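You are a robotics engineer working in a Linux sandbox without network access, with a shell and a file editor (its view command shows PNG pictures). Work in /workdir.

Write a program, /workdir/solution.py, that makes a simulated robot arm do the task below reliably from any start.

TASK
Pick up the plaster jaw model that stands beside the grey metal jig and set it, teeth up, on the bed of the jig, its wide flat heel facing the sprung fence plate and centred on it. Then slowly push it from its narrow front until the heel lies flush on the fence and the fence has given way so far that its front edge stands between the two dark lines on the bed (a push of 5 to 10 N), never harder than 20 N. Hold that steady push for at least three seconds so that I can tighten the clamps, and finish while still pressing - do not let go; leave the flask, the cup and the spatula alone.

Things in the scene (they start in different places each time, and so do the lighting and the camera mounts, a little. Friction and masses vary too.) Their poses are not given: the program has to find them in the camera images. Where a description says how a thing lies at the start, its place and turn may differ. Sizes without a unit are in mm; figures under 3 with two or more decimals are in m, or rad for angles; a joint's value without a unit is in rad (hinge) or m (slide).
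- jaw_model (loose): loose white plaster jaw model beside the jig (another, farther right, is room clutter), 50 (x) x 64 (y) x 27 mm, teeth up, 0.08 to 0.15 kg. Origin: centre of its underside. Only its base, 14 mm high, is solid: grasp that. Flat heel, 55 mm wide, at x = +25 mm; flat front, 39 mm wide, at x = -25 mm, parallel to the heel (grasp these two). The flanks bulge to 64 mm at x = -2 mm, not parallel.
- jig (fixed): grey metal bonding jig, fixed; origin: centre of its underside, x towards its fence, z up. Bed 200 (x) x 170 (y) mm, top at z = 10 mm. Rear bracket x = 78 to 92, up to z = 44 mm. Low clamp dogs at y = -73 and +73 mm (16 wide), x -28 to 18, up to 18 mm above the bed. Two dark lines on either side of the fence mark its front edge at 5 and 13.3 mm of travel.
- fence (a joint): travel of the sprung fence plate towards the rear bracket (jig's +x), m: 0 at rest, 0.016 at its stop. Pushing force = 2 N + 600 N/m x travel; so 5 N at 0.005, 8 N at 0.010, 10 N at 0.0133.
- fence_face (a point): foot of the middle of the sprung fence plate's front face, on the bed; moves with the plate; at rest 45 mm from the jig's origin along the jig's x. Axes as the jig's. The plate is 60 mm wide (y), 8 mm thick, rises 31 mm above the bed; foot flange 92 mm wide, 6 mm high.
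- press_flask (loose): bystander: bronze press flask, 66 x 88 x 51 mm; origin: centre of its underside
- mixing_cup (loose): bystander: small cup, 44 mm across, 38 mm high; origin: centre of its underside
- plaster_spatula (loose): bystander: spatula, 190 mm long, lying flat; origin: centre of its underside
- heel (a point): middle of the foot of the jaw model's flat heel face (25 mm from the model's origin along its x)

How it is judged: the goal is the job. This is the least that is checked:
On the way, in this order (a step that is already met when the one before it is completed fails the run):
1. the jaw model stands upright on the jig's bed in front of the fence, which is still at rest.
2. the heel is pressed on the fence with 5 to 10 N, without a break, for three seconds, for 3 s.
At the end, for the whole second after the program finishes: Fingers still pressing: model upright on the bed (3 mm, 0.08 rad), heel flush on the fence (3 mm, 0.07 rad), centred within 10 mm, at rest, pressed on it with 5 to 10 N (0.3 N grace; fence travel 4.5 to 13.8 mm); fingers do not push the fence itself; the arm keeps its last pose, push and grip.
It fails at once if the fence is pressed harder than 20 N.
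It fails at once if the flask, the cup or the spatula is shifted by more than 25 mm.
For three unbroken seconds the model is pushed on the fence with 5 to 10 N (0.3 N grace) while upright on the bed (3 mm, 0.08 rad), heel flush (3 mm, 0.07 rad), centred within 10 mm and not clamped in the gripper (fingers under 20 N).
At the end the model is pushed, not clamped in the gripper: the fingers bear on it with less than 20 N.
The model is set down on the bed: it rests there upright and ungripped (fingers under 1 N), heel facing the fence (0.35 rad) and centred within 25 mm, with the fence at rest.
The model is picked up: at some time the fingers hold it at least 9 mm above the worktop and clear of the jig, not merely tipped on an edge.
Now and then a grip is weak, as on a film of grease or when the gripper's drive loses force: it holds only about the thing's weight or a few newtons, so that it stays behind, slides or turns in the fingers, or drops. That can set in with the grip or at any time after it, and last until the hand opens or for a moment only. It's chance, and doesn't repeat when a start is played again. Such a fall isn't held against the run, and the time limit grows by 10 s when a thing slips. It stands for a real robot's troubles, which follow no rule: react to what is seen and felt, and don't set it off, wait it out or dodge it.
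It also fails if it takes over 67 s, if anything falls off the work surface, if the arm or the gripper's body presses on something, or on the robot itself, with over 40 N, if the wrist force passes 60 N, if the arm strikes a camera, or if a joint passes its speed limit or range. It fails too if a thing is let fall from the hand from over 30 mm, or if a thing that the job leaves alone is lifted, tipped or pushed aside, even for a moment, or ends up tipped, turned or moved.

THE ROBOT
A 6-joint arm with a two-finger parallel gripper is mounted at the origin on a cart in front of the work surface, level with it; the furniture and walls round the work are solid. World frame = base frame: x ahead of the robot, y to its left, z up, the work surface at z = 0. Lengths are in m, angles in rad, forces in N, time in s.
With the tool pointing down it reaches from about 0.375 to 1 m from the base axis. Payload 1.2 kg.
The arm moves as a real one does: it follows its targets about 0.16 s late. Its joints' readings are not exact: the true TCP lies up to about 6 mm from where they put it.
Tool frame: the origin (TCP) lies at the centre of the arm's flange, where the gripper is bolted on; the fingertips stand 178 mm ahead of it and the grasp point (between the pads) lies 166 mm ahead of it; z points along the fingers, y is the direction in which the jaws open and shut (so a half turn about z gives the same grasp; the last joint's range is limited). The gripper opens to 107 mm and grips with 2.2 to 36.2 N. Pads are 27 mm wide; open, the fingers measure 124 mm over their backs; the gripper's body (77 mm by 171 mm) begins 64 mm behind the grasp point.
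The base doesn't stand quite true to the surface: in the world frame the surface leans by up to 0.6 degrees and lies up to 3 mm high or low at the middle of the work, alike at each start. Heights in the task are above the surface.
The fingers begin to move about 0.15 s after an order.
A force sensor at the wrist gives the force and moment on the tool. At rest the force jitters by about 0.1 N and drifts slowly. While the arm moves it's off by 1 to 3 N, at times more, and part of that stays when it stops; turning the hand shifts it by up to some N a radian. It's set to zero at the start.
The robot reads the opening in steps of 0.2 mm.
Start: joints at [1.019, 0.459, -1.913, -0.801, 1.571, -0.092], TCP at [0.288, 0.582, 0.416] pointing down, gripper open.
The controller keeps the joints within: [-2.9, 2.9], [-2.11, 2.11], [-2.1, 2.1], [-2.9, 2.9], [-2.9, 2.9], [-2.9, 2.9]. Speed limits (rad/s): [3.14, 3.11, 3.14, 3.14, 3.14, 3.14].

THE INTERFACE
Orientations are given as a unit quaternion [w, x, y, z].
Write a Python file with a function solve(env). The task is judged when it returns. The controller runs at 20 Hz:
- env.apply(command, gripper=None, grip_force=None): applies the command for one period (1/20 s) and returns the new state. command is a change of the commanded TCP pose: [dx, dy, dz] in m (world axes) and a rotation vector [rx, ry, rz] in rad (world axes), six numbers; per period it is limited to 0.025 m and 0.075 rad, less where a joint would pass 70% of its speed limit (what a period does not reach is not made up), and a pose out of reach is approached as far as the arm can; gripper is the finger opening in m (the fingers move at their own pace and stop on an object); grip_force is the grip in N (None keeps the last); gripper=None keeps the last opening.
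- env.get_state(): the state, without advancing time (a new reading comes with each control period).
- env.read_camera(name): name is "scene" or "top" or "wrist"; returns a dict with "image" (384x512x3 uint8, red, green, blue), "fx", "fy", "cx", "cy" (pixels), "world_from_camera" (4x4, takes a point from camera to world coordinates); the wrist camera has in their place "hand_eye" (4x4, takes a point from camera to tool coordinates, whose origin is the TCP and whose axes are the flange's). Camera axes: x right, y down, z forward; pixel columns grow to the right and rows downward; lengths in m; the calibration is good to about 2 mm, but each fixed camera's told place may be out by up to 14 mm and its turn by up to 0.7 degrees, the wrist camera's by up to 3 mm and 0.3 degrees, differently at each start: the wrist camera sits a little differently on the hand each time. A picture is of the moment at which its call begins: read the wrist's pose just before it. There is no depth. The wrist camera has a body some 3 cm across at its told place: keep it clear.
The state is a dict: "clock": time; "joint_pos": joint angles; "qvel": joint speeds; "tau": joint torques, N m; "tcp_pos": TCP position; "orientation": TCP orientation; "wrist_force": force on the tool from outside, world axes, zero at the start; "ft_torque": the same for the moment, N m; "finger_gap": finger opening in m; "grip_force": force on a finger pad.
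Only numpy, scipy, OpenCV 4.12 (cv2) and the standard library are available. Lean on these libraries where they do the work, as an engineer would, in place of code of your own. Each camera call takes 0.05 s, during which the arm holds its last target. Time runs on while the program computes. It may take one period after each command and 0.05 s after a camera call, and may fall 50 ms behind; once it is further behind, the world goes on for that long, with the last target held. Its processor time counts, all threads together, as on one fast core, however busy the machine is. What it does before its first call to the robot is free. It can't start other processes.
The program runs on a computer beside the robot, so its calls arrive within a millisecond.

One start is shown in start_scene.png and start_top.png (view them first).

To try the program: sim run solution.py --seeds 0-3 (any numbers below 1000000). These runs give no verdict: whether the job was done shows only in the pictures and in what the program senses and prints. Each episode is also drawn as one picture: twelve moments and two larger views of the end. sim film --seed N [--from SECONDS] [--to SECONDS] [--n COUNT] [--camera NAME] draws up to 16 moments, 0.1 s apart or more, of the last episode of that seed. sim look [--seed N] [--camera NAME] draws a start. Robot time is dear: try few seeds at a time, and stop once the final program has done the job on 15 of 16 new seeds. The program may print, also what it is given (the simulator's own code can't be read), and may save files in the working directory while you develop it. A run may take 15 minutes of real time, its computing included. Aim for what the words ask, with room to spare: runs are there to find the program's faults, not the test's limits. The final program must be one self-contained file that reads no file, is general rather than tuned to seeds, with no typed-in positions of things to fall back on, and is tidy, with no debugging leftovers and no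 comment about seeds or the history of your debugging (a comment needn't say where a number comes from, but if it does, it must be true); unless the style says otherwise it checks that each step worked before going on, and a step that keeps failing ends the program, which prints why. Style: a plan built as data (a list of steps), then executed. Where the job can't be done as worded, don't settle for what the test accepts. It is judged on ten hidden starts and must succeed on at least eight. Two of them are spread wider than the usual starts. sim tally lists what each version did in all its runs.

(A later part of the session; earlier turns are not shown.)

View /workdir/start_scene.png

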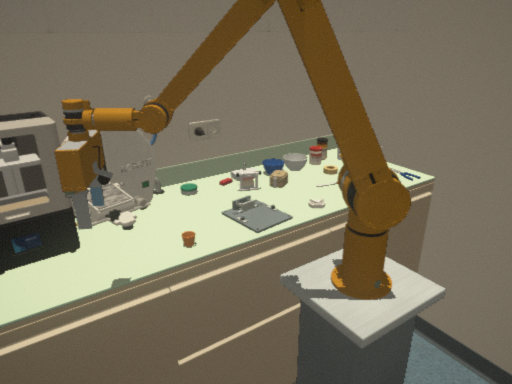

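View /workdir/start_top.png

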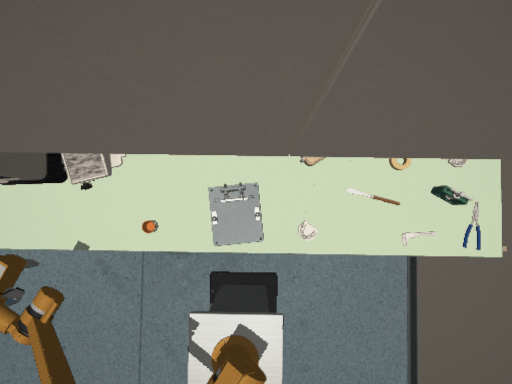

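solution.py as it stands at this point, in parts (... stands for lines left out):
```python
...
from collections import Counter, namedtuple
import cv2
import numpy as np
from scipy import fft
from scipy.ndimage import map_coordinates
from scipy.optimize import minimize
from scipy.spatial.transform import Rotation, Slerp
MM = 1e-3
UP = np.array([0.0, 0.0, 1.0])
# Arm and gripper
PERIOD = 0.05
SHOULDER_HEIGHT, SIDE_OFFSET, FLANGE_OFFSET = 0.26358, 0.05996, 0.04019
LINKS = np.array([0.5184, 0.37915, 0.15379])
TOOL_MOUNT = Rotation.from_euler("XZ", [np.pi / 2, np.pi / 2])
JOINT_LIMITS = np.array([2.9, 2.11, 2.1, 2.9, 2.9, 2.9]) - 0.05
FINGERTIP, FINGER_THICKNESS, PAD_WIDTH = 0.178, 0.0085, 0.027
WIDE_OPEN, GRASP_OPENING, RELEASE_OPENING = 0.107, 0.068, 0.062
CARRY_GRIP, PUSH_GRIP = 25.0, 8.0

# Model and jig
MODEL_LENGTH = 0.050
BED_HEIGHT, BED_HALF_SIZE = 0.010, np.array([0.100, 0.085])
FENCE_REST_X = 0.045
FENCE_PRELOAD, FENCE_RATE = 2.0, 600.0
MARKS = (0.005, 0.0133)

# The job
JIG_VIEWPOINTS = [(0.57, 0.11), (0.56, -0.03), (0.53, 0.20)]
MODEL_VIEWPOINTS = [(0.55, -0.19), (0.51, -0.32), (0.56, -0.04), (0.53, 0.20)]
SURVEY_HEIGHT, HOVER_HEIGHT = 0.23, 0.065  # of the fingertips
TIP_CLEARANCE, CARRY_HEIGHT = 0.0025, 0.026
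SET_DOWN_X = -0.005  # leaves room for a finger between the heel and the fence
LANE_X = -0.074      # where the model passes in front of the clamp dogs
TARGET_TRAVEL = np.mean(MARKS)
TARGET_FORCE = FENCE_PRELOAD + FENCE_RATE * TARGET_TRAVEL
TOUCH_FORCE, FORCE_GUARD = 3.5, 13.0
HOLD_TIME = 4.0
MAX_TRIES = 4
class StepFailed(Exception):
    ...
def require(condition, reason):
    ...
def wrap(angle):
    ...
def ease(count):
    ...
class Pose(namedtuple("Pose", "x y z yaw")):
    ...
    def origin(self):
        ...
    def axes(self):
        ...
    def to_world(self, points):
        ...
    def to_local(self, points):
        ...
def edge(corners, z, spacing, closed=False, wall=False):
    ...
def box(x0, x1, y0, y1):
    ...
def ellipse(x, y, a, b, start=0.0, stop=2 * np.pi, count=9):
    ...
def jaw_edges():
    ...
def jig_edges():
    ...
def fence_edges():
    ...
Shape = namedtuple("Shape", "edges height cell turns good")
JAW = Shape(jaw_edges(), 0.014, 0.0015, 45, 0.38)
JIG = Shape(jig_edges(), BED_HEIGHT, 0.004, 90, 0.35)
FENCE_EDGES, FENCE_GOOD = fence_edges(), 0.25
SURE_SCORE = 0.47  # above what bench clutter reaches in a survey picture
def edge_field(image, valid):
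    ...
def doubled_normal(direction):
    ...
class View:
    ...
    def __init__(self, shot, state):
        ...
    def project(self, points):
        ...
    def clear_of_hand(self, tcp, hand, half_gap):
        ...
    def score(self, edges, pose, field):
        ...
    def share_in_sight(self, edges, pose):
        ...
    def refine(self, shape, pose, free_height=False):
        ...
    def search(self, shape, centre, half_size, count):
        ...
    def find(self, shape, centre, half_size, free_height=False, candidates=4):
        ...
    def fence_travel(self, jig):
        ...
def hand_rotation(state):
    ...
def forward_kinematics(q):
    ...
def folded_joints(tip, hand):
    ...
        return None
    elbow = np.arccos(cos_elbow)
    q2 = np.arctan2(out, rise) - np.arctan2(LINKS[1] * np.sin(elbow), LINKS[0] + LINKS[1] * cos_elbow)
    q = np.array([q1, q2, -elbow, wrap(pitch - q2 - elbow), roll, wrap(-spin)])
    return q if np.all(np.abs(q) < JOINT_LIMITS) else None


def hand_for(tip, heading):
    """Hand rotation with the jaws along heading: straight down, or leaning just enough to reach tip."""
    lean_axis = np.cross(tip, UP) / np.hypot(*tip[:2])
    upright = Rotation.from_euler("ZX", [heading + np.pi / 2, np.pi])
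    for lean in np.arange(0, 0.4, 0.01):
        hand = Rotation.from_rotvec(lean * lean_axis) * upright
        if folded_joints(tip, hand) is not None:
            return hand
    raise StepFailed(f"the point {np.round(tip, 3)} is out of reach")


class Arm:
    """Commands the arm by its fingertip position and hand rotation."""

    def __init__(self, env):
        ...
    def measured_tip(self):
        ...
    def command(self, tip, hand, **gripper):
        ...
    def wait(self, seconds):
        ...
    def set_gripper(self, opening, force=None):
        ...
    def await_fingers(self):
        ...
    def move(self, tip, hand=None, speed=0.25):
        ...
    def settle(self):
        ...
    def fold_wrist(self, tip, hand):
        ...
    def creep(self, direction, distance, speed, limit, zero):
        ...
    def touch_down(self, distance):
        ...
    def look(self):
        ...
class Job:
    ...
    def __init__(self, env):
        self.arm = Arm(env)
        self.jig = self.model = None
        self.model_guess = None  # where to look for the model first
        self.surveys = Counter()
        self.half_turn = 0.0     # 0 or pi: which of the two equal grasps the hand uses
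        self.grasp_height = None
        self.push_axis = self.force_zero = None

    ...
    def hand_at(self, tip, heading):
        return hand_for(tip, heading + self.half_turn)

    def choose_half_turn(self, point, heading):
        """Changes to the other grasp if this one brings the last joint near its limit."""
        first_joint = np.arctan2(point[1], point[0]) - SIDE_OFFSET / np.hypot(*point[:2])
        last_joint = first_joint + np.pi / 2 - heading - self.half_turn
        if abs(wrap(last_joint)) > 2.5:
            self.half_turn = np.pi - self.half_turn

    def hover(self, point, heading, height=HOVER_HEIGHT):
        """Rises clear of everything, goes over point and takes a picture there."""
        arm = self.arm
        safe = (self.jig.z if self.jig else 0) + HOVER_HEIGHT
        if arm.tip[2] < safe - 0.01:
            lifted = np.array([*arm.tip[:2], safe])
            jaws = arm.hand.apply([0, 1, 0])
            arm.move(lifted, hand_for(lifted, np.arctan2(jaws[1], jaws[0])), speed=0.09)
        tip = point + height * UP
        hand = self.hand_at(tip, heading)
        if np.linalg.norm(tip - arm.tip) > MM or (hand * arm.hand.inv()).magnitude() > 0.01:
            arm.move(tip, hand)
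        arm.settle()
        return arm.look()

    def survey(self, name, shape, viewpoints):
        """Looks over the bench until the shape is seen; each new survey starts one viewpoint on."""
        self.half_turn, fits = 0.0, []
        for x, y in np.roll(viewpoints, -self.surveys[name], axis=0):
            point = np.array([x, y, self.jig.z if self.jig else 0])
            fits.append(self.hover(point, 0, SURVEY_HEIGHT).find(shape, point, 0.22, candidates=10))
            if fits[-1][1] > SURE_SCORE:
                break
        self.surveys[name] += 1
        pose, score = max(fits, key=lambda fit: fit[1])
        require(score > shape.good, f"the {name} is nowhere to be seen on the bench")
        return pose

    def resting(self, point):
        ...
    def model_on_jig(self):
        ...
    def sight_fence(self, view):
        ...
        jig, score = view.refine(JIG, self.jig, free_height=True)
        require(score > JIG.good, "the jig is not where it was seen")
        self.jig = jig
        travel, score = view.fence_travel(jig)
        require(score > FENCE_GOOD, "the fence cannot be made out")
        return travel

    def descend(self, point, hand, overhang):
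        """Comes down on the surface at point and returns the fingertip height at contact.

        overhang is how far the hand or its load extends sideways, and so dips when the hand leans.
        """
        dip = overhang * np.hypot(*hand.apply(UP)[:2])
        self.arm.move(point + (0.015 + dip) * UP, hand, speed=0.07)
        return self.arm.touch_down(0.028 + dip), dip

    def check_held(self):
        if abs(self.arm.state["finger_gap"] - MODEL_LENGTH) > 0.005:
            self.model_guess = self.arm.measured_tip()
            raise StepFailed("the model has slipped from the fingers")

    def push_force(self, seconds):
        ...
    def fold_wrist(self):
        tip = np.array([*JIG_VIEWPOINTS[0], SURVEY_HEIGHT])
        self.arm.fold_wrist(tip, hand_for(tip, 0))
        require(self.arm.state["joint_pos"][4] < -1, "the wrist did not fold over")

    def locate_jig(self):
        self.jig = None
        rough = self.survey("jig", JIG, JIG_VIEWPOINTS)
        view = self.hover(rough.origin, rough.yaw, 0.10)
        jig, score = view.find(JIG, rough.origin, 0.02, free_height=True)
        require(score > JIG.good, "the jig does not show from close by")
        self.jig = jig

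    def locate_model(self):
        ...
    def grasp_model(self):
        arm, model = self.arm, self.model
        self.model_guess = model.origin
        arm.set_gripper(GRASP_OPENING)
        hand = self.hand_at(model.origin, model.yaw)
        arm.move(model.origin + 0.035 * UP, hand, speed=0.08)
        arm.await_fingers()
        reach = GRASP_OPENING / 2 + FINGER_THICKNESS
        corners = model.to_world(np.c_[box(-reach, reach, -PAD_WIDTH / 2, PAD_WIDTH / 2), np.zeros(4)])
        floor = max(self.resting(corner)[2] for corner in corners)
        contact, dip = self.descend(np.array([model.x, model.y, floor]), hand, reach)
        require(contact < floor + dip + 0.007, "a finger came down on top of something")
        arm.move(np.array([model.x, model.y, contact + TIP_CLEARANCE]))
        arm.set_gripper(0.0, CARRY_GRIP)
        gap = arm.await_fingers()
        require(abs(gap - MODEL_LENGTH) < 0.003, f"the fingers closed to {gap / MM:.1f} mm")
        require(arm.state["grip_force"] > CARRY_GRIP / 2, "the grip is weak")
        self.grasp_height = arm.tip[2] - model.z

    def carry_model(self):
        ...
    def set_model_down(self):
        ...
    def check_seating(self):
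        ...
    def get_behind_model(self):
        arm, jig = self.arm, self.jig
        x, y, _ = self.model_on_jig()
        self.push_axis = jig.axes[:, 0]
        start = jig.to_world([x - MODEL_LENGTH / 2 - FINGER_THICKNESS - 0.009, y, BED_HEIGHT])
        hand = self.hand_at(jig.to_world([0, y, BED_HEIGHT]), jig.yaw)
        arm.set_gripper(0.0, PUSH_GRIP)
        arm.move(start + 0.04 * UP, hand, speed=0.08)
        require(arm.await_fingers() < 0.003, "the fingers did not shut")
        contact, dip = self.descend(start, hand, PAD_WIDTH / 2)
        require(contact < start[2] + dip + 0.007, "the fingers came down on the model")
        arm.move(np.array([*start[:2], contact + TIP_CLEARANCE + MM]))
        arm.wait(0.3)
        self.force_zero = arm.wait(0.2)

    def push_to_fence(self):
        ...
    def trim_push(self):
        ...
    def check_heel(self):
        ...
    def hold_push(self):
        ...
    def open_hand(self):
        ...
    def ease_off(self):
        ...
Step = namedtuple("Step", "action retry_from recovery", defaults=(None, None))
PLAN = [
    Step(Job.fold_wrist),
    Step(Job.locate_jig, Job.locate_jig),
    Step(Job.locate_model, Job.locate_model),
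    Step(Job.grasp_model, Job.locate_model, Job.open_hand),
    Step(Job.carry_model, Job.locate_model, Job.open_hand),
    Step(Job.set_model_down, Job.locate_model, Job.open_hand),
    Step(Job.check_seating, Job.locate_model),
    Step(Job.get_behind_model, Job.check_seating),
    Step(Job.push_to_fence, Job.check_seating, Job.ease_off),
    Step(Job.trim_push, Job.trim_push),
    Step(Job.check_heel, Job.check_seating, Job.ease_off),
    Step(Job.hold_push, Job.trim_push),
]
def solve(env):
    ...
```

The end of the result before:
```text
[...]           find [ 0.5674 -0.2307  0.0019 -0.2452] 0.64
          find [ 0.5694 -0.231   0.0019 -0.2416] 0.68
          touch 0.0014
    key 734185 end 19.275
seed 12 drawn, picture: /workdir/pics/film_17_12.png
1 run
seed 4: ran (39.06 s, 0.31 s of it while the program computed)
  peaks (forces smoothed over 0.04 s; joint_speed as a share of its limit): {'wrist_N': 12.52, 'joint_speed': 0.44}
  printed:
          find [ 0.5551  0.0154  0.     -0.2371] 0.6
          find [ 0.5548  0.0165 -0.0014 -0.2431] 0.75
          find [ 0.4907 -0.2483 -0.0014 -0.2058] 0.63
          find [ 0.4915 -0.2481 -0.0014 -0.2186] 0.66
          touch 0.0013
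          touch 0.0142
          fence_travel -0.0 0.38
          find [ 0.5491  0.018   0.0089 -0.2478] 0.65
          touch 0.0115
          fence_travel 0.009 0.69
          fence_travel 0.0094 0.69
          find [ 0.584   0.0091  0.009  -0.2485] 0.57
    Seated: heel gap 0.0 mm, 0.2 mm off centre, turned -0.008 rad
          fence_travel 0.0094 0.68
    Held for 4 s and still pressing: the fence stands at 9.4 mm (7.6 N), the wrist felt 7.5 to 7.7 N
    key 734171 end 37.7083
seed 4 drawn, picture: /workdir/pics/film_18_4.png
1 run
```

```bash
cd /workdir; python3 - <<'E'
import pickle,cv2,numpy as np
from solution import *
sh,log=pickle.load(open('data/r734185.pkl','rb'))
for s in log[-30::3]+log[-1:]:
    q=s['joint_pos'];p=np.cumsum([q[1],-q[2],q[3]])
    w=Rotation.from_euler('z',q[0]).apply([LINKS[:2]@np.sin(p[:2]),SIDE_OFFSET,SHOULDER_HEIGHT+LINKS[:2]@np.cos(p[:2])])
    print(round(s['clock'],2),q.round(2),s['tcp_pos'].round(3),w.round(3),s['tau'].round(1))
d=pickle.load(open('data/a487003.pkl','rb'))
cv2.imwrite('m.png',np.hstack([cv2.resize(cv2.convertScaleAbs(d[i]['image'][:300,:250,::-1],alpha=2),None,fx=3,fy=3,interpolation=cv2.INTER_CUBIC) for i in (2,5)]))
E
sim film --seed 12 --from 18.4 --to 19.3 --n 4
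```

View /workdir/pics/film_17_12.png

View /workdir/m.png

```text
17.82 [ 0.12  1.   -1.46  2.25 -1.57  1.88] [0.512 0.12  0.208] [0.665 0.138 0.249] [  3.1 -24.8   5.2   2.4  -0.    0.1]
17.98 [ 0.13  1.01 -1.44  2.26 -1.57  1.89] [0.514 0.129 0.208] [0.667 0.149 0.249] [  4.7 -24.1   5.5   2.4  -0.    0.1]
18.12 [ 0.17  1.02 -1.41  2.28 -1.57  1.93] [0.518 0.149 0.208] [0.67  0.175 0.248] [  2.8 -25.    5.4   2.4  -0.    0.1]
18.27 [ 0.21  1.04 -1.37  2.31 -1.57  1.97] [0.523 0.175 0.208] [0.673 0.208 0.248] [  0.9 -26.3   5.2   2.4  -0.    0.1]
18.43 [ 0.26  1.05 -1.32  2.34 -1.57  2.01] [0.527 0.2   0.208] [0.676 0.239 0.248] [ -0.7 -28.1   4.9   2.4  -0.    0.1]
18.57 [ 0.29  1.07 -1.28  2.37 -1.57  2.04] [0.531 0.219 0.207] [0.678 0.263 0.247] [ -2.4 -30.6   4.4   2.4  -0.    0.1]
18.73 [ 0.3   1.08 -1.26  2.38 -1.57  2.06] [0.533 0.227 0.208] [0.68  0.272 0.248] [ -1.8 -26.1   7.2   2.4  -0.    0.1]
18.88 [ 0.29  1.09 -1.21  2.4  -1.57  2.05] [0.546 0.228 0.209] [0.693 0.273 0.251] [ -2.2 -23.5   7.4   2.3  -0.1  -0.1]
19.02 [ 0.29  1.11 -1.13  2.42 -1.57  2.05] [0.568 0.229 0.208] [0.713 0.272 0.255] [ -0.8 -28.6   5.9   2.4  -0.1  -0.1]
19.18 [ 0.28  1.14 -1.06  2.45 -1.58  2.04] [0.586 0.23  0.207] [0.731 0.271 0.257] [  0.2 -35.4   3.9   2.3  -0.1  -0.1]
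19.27 [ 0.28  1.15 -1.04  2.46 -1.58  2.04] [0.59  0.23  0.207] [0.736 0.27  0.257] [ -1.7 -30.7  11.9   2.6  -0.   -0.1]
picture: /workdir/pics/part_0_12.png
```

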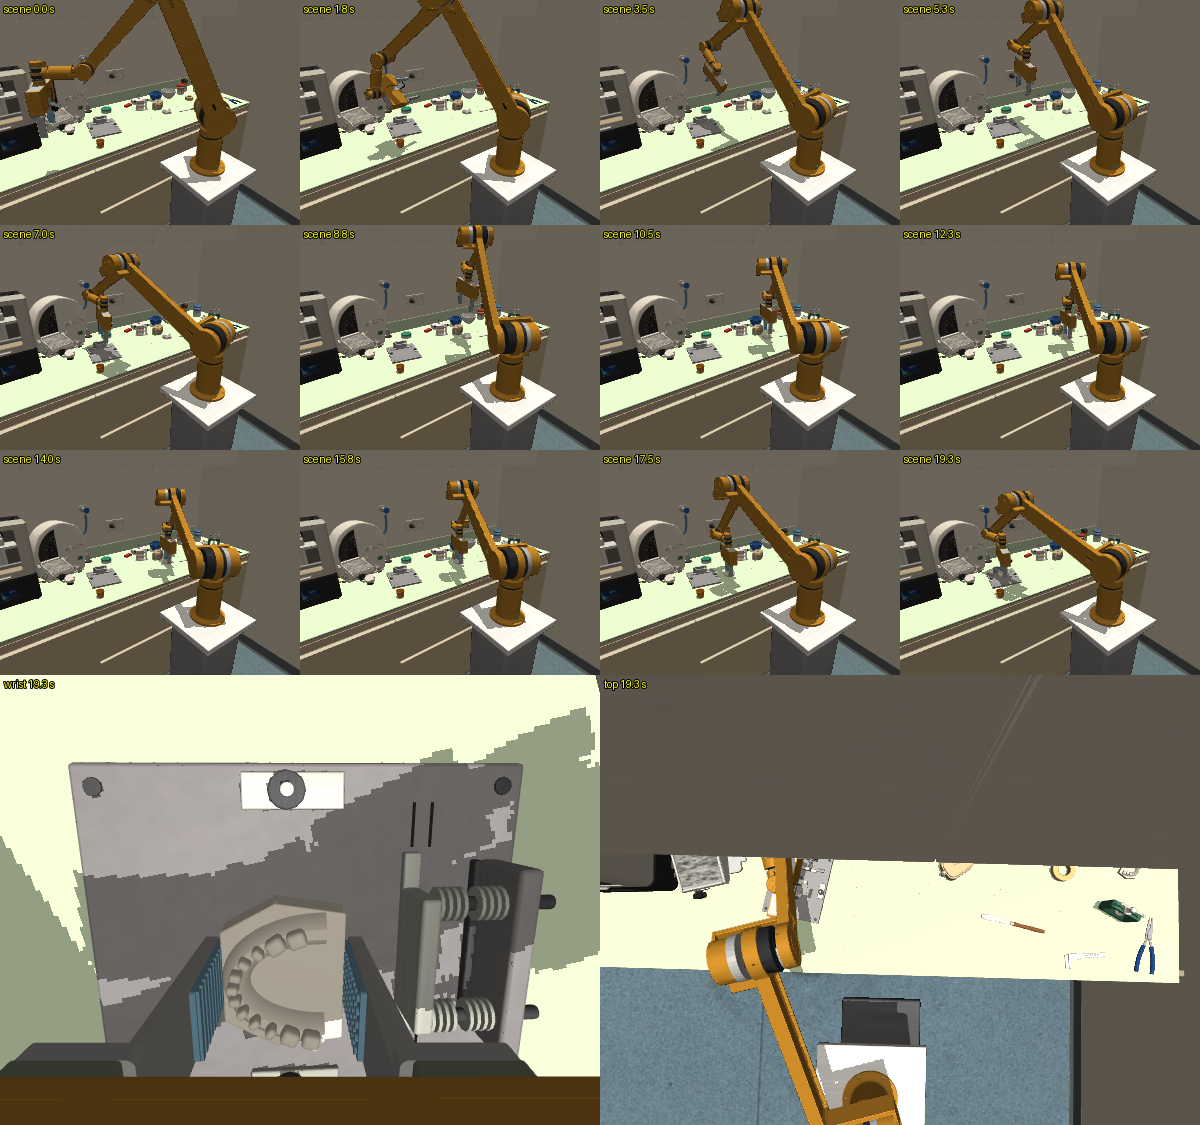

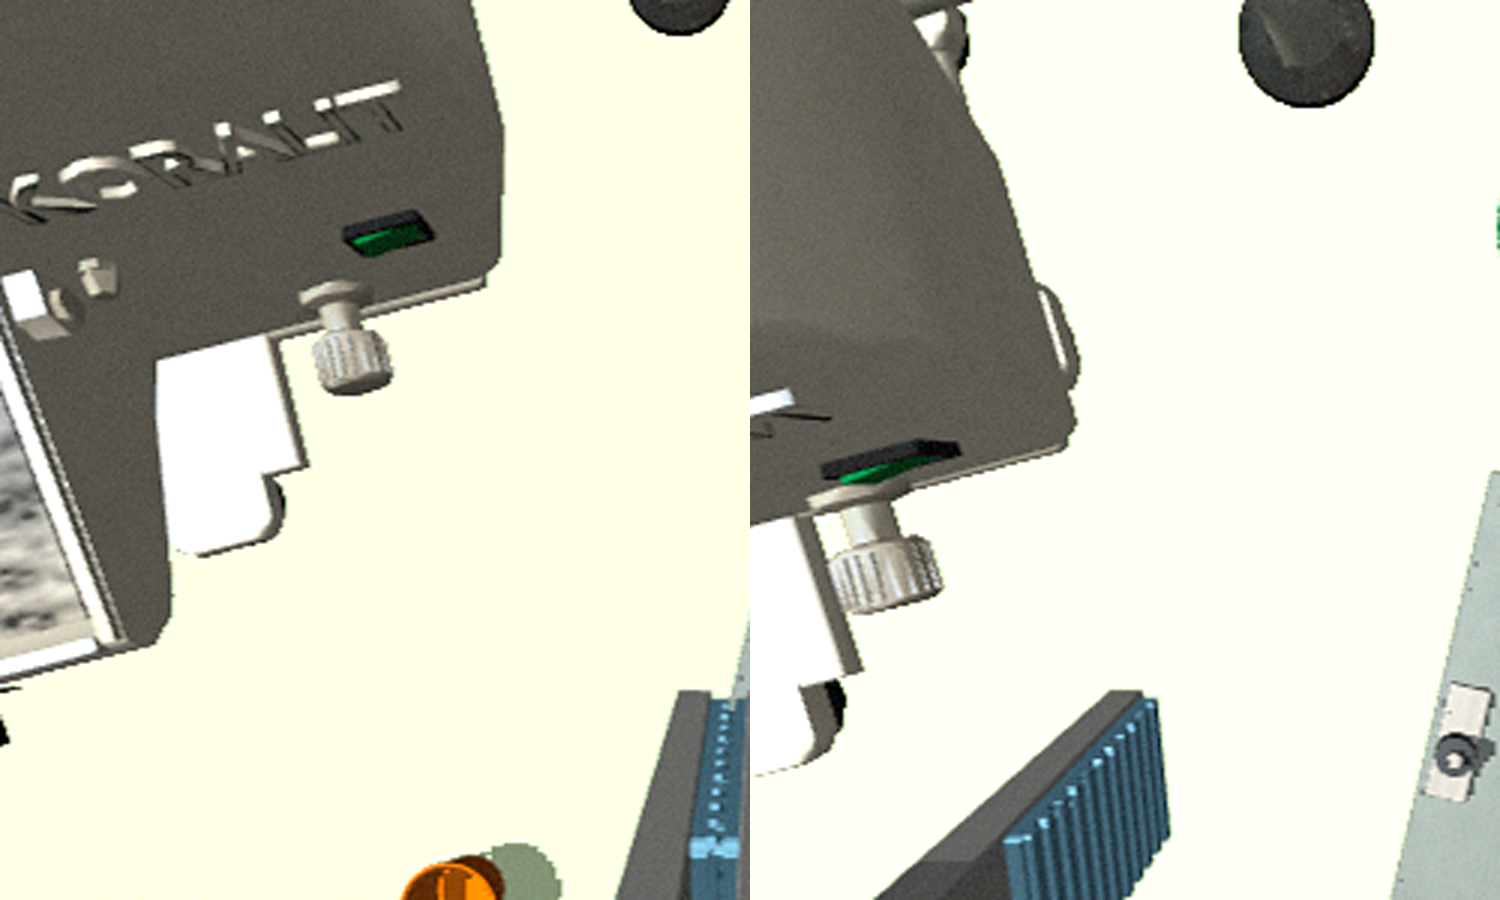

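```bash
cd /workdir; cat >> k2.py <<'E'
d=pickle.load(open('data/a487003.pkl','rb'))
print('knobs',tri(ray(d[3],(168,120)),ray(d[4],(131,117))),tri(ray(d[3],(243,150)),ray(d[4],(236,153))))
print('trimmer foot',plane(d[2],(163,94),0.005),plane(d[5],(106,148),0.005),plane(d[2],(53,120),0.005), 'bulge',tri(ray(d[2],(167,55)),ray(d[5],(108,112))))
import glob
for f in glob.glob('data/r734175.pkl')+glob.glob('data/r734171.pkl'):
    sh,log=pickle.load(open(f,'rb'));print(f,np.round(log[-1]['joint_pos'],3),np.round(log[-1]['tau'],1))
E
python3 k2.py | tail -4;  for s in $(seq 100 139); do sim look --seed $s --camera top; done | awk '{print $2}' > looks.txt; python3 -c "
import cv2,numpy as np,pickle
ims=[cv2.putText(cv2.imread(l.strip())[140:265,110:410].copy(),str(100+i),(0,120),0,.4,(0,0,255)) for i,l in enumerate(open('looks.txt'))]
cv2.imwrite('m.png',cv2.resize(np.vstack([np.hstack(ims[i:i+5]) for i in range(0,40,5)]),None,fx=1.3,fy=1.3,interpolation=cv2.INTER_CUBIC))"
```

View /workdir/m.png

```text
knobs [ 0.72524622 -0.06416291  0.06694583] [ 0.69441666 -0.15412808  0.0129532 ]
trimmer foot [0.75544243 0.30134248 0.005     ] [0.75136823 0.30611779 0.005     ] [0.7191715  0.45419318 0.005     ] bulge [0.78439772 0.27926431 0.06465487]
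data/r734175.pkl [ 0.227  1.16  -1.088  2.467 -1.571  1.524] [  1.5 -30.1   9.1   0.4  -0.3   0.1]
data/r734171.pkl [-0.077  1.06  -1.358  2.299 -1.57  -1.404] [ -1.7 -28.1   8.6   0.4   0.   -0.1]
```

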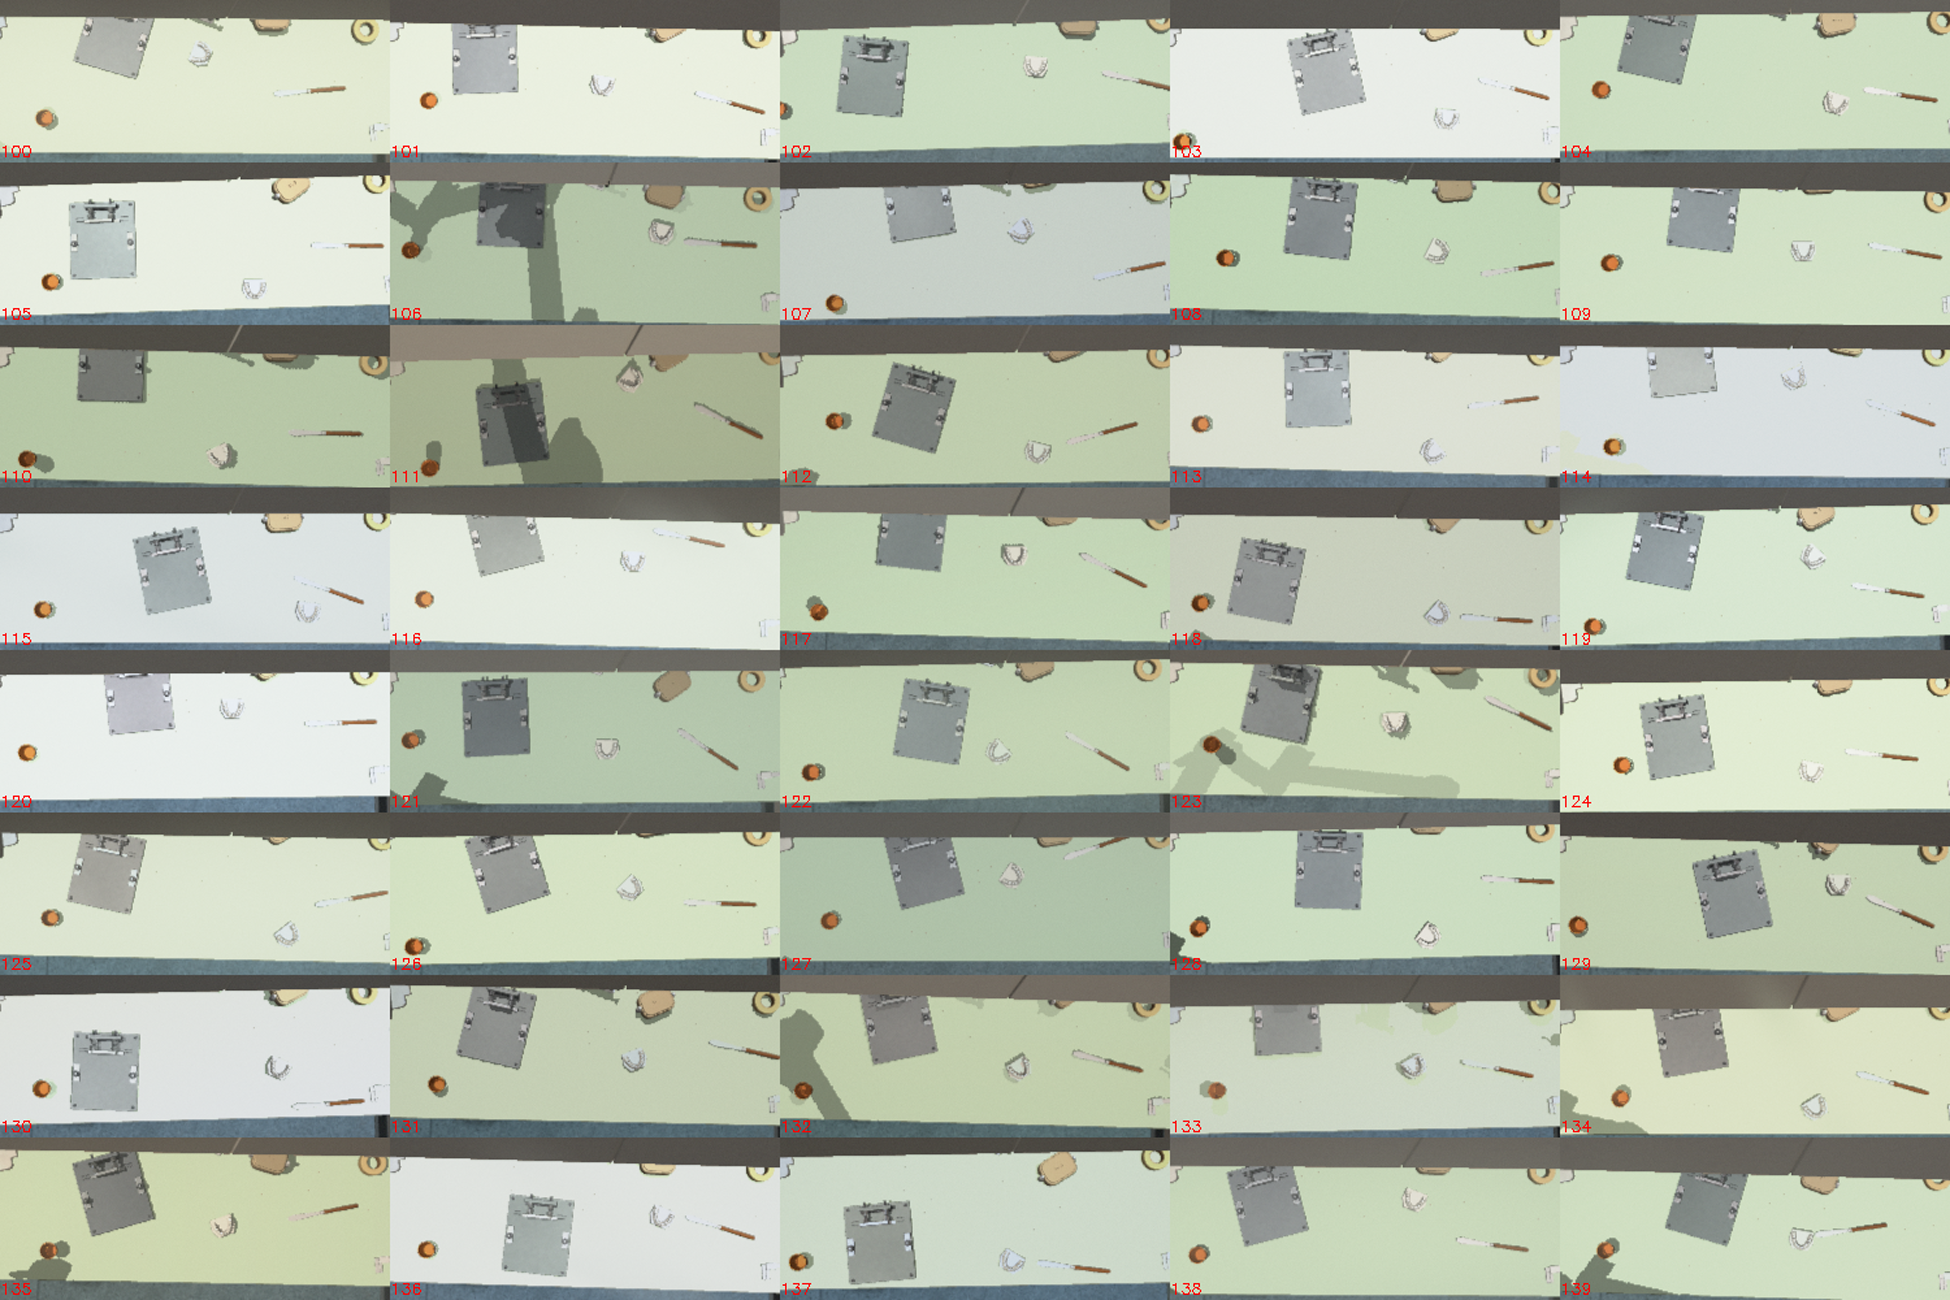

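```bash
cd /workdir; python3 - <<'E'
s=open('solution.py').read()
def rep(a,b):
    global s
    assert a in s,a
    s=s.replace(a,b)
rep("CARRY_GRIP, PUSH_GRIP = 25.0, 8.0\n","""CARRY_GRIP, PUSH_GRIP = 25.0, 8.0
# Tall equipment fills the far left of the bench, so when low the folded wrist
# keeps within this radius of the base or this angle of joint 1.
FREE_RADIUS, FREE_SWING = 0.745, 0.19
""")
rep('''def hand_for(tip, heading):
    """Hand rotation with the jaws along heading: straight down, or leaning just enough to reach tip."""
    lean_axis = np.cross(tip, UP) / np.hypot(*tip[:2])
    upright = Rotation.from_euler("ZX", [heading + np.pi / 2, np.pi])
    for lean in np.arange(0, 0.4, 0.01):
        hand = Rotation.from_rotvec(lean * lean_axis) * upright
        if folded_joints(tip, hand) is not None:
            return hand
    raise StepFailed(f"the point {np.round(tip, 3)} is out of reach")
''','''def downward(heading, roll=0.0, half_turn=0.0):
    """Hand rotation with the jaws along heading and the fingers down, rolled about that line."""
    return Rotation.from_euler("ZXZ", [heading, np.pi + roll, -np.pi / 2 - half_turn])


def within_reach(tip, wanted):
    """The wanted hand rotation, leant outwards just enough to reach tip."""
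    lean_axis = np.cross(tip, UP) / np.hypot(*tip[:2])
    for lean in np.arange(0, 0.5, 0.01):
        hand = Rotation.from_rotvec(lean * lean_axis) * wanted
        if folded_joints(tip, hand) is not None:
            return hand
    raise StepFailed(f"the point {np.round(tip, 3)} is out of reach")


def wrist_is_free(tip, wanted):
    q = folded_joints(tip, within_reach(tip, wanted))
    return q[0] < FREE_SWING or LINKS[:2] @ np.sin([q[1], q[1] - q[2]]) < FREE_RADIUS
''')
rep('''        return hand_for(tip, heading + self.half_turn)
''','''        return within_reach(tip, downward(heading, self.roll, self.half_turn))

    def choose_roll(self, jig):
        """The least roll that keeps the wrist free at the jig. Grasped with it, the model stays level."""
        tips = jig.to_world([(x, 0, BED_HEIGHT) for x in np.linspace(LANE_X, 0.01, 4)])
        for roll in np.arange(0, 0.61, 0.03):
            if all(wrist_is_free(tip, downward(jig.yaw, roll)) for tip in tips):
                return roll
        raise StepFailed("there is no room for the wrist behind the jig")
''')
a=s.index("    def hover(");b=s.index("    def survey(")
s=s[:a]+'''    def look_from(self, tip, hand):
        """Rises clear of everything, goes to the pose and takes a picture there."""
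        arm = self.arm
        safe = (self.jig.z if self.jig else 0) + 0.05
        if arm.tip[2] < safe:
            lifted = np.array([*arm.tip[:2], safe + 0.01])
            arm.move(lifted, within_reach(lifted, arm.hand), speed=0.09)
        if np.linalg.norm(tip - arm.tip) > MM or (hand * arm.hand.inv()).magnitude() > 0.01:
            arm.move(tip, hand)
        arm.settle()
        return arm.look()

    def hover(self, point, heading, height=HOVER_HEIGHT):
        """A close picture, with the fingers aimed at point from the given height."""
        aim = downward(heading, self.roll).apply(UP)
        tip = point + aim * height / aim[2]
        return self.look_from(tip, self.hand_at(tip, heading))

'''+s[b:]
rep('''            fits.append(self.hover(point, 0, SURVEY_HEIGHT).find(shape, point, 0.22, candidates=10))
''','''            view = self.look_from(point + SURVEY_HEIGHT * UP, downward(0))
            fits.append(view.find(shape, point, 0.22, candidates=10))
''')
rep("hand_for(tip, 0))","downward(0))")
rep("        view = self.hover(rough.origin","        self.roll = self.choose_roll(rough)\n        view = self.hover(rough.origin")
rep("        self.half_turn = 0.0     #","        self.roll = 0.0          # of the hand about its jaw line, from the grasp on\n        self.half_turn = 0.0     #")
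a=s.index("    def descend(");b=s.index("    def check_held")
s=s[:a]+'''    def descend(self, point, hand, half_span):
        """Comes down on the surface at point; returns the fingertip height at contact and as expected.

        half_span is how far the fingers extend along the jaw line: a slanted hand touches with a corner.
        """
        expected = point[2] + np.abs(hand.as_matrix()[2, :2]) @ [PAD_WIDTH / 2, half_span]
        self.arm.move(np.array([*point[:2], expected + 0.015]), hand, speed=0.07)
        return self.arm.touch_down(expected - point[2] + 0.028), expected

'''+s[b:]
rep("contact, dip = self.descend(np","contact, expected = self.descend(np");rep("contact < floor + dip + 0.007","contact < expected + 0.007")
rep("contact, dip = self.descend(start, hand, PAD_WIDTH / 2)","contact, expected = self.descend(start, hand, FINGER_THICKNESS)");rep("contact < start[2] + dip + 0.007","contact < expected + 0.007")
rep("model.origin + 0.035 * UP","model.origin + 0.04 * UP")
rep("0.107, 0.068, 0.062","0.107, 0.066, 0.062")
open('solution.py','w').write(s)
from solution import *
print(downward(.3).as_matrix().round(3),'\n',Rotation.from_euler("ZX",[.3+np.pi/2,np.pi]).as_matrix().round(3),downward(0,.3).apply(UP))
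for x,y,a in [(.609,.234,-.19),(.6,.25,.3),(.68,.25,0),(.55,.28,0),(.6,.28,.3),(.7,.2,0),(.73,.15,0),(.59,.2,.28),(.64,.18,-.2)]:
    try:
        r=Job.choose_roll(None,Pose(x,y,0,a));tip=np.array([x,y,.01]);h=within_reach(tip,downward(a,r));print(x,y,a,r,(h*downward(a,r).inv()).magnitude().round(2),folded_joints(tip,h).round(2))
    except StepFailed as e: print(x,y,a,e)
for r in (0,.3,.5):
  for x,y,a in [(.62,-.3,1),(.62,-.3,-1),(.62,-.1,1),(.62,-.1,-1),(.44,-.1,-1)]:
    tip=np.array([x,y,.0]);h=within_reach(tip,downward(a,r));print(r,x,y,a,(h*downward(a,r).inv()).magnitude().round(2),folded_joints(tip,h).round(2))
E
sed -i 's/key=int(abs(shots\[0\]\[.hand_eye.\]\[0,3\])\*1e7)/key=int(abs(shots[0]["hand_eye"][0,2])*1e9)%1000000/' hooks.py; cat solution.py hooks.py > dev.py; for s in 12 139 100 111; do sim run dev.py --seeds $s; done
```

```text
[[-0.296  0.955  0.   ]
 [ 0.955  0.296 -0.   ]
 [-0.     0.    -1.   ]] 
 [[-0.296  0.955  0.   ]
 [ 0.955  0.296  0.   ]
 [ 0.     0.    -1.   ]] [ 0.          0.29552021 -0.95533649]
seed 12: ran (39.68 s, 0.33 s of it while the program computed)
  peaks (forces smoothed over 0.04 s; joint_speed as a share of its limit): {'wrist_N': 10.21, 'joint_speed': 0.43}
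  printed:
          find [ 0.6077  0.2345  0.     -0.1869] 0.66
          find [ 0.6093  0.2336  0.0026 -0.1856] 0.8
          find [ 0.5682 -0.2308  0.0026 -0.2535] 0.61
          find [ 0.5699 -0.231   0.0026 -0.2505] 0.78
          touch 0.0053
          touch 0.0177
          fence_travel 0.0008 0.53
          find [ 0.6038  0.2345  0.012  -0.1897] 0.79
          touch 0.0152
          fence_travel 0.0086 0.74
          fence_travel 0.0084 0.74
          find [ 0.6393  0.2285  0.0136 -0.1842] 0.81
    Seated: heel gap -0.3 mm, 0.7 mm off centre, turned -0.001 rad
          fence_travel 0.0086 0.74
    Held for 4 s and still pressing: the fence stands at 8.6 mm (7.2 N), the wrist felt 7.6 to 7.7 N
    key 284270 end 38.325
seed 12 drawn, picture: /workdir/pics/film_19_12.png
1 run
seed 139: ran (36.35 s, 0.35 s of it while the program computed)
  peaks (forces smoothed over 0.04 s; joint_speed as a share of its limit): {'wrist_N': 11.66, 'joint_speed': 0.43}
  printed:
          find [ 0.5992  0.0474  0.     -0.2459] 0.74
          find [ 0.5987  0.0485  0.002  -0.2497] 0.77
          find [ 0.5025 -0.1993  0.002  -0.1192] 0.61
          find [ 0.5028 -0.1987  0.002  -0.1267] 0.64
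          touch 0.0015
          touch 0.0143
          fence_travel -0.0 0.44
          find [ 0.5929  0.0492  0.0111 -0.2419] 0.68
          touch 0.0115
          fence_travel 0.0096 0.69
          fence_travel 0.0094 0.69
          find [ 0.6281  0.0414  0.0126 -0.2415] 0.64
    Seated: heel gap -0.4 mm, 0.3 mm off centre, turned 0.007 rad
          fence_travel 0.0096 0.7
    Held for 4 s and still pressing: the fence stands at 9.6 mm (7.8 N), the wrist felt 7.6 to 7.9 N
    key 284270 end 35.0
seed 139 drawn, picture: /workdir/pics/film_20_139.png
1 run
seed 100: ran (37.33 s, 0.23 s of it while the program computed)
  peaks (forces smoothed over 0.04 s; joint_speed as a share of its limit): {'wrist_N': 9.48, 'joint_speed': 0.49}
  printed:
          find [ 0.6611  0.1051  0.     -0.267 ] 0.74
          find [ 0.6606  0.1052  0.0014 -0.2698] 0.75
          find [ 0.609  -0.1156  0.0014  1.1855] 0.69
          find [ 0.6115 -0.1159  0.0014  1.2081] 0.59
          touch 0.0014
          touch 0.0142
          fence_travel 0.0006 0.45
          find [ 0.6554  0.1058  0.0107 -0.2762] 0.65
          touch 0.0115
          fence_travel 0.0094 0.68
          fence_travel 0.0094 0.67
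          find [ 0.6898  0.0975  0.0117 -0.2712] 0.64
    Seated: heel gap -0.2 mm, 0.4 mm off centre, turned -0.002 rad
          fence_travel 0.0094 0.68
    Held for 4 s and still pressing: the fence stands at 9.4 mm (7.6 N), the wrist felt 7.7 to 7.9 N
    key 284270 end 35.975
seed 100 drawn, picture: /workdir/pics/film_21_100.png
1 run
seed 111: ran (37.13 s, 0.23 s of it while the program computed)
  peaks (forces smoothed over 0.04 s; joint_speed as a share of its limit): {'wrist_N': 14.16, 'joint_speed': 0.43}
  printed:
          find [0.5038 0.1212 0.     0.109 ] 0.76
          find [0.505  0.1214 0.0009 0.1053] 0.8
          find [ 0.6105 -0.1821  0.0009  0.8833] 0.65
          find [ 0.6122 -0.1833  0.0009  0.8815] 0.56
          touch 0.0013
          touch 0.0141
          fence_travel 0.0006 0.53
          find [0.5005 0.1209 0.0106 0.1086] 0.66
          touch 0.0115
          fence_travel 0.0094 0.72
          fence_travel 0.0096 0.73
          find [0.5354 0.1251 0.0118 0.1111] 0.59
    Seated: heel gap -0.2 mm, 0.5 mm off centre, turned 0.006 rad
          fence_travel 0.0096 0.71
    Held for 4 s and still pressing: the fence stands at 9.6 mm (7.8 N), the wrist felt 7.8 to 8.0 N
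    key 284270 end 35.775
seed 111 drawn, picture: /workdir/pics/film_22_111.png
1 run
Traceback (most recent call last):
  File "<stdin>", line 97, in <module>
AttributeError: 'float' object has no attribute 'round'
```

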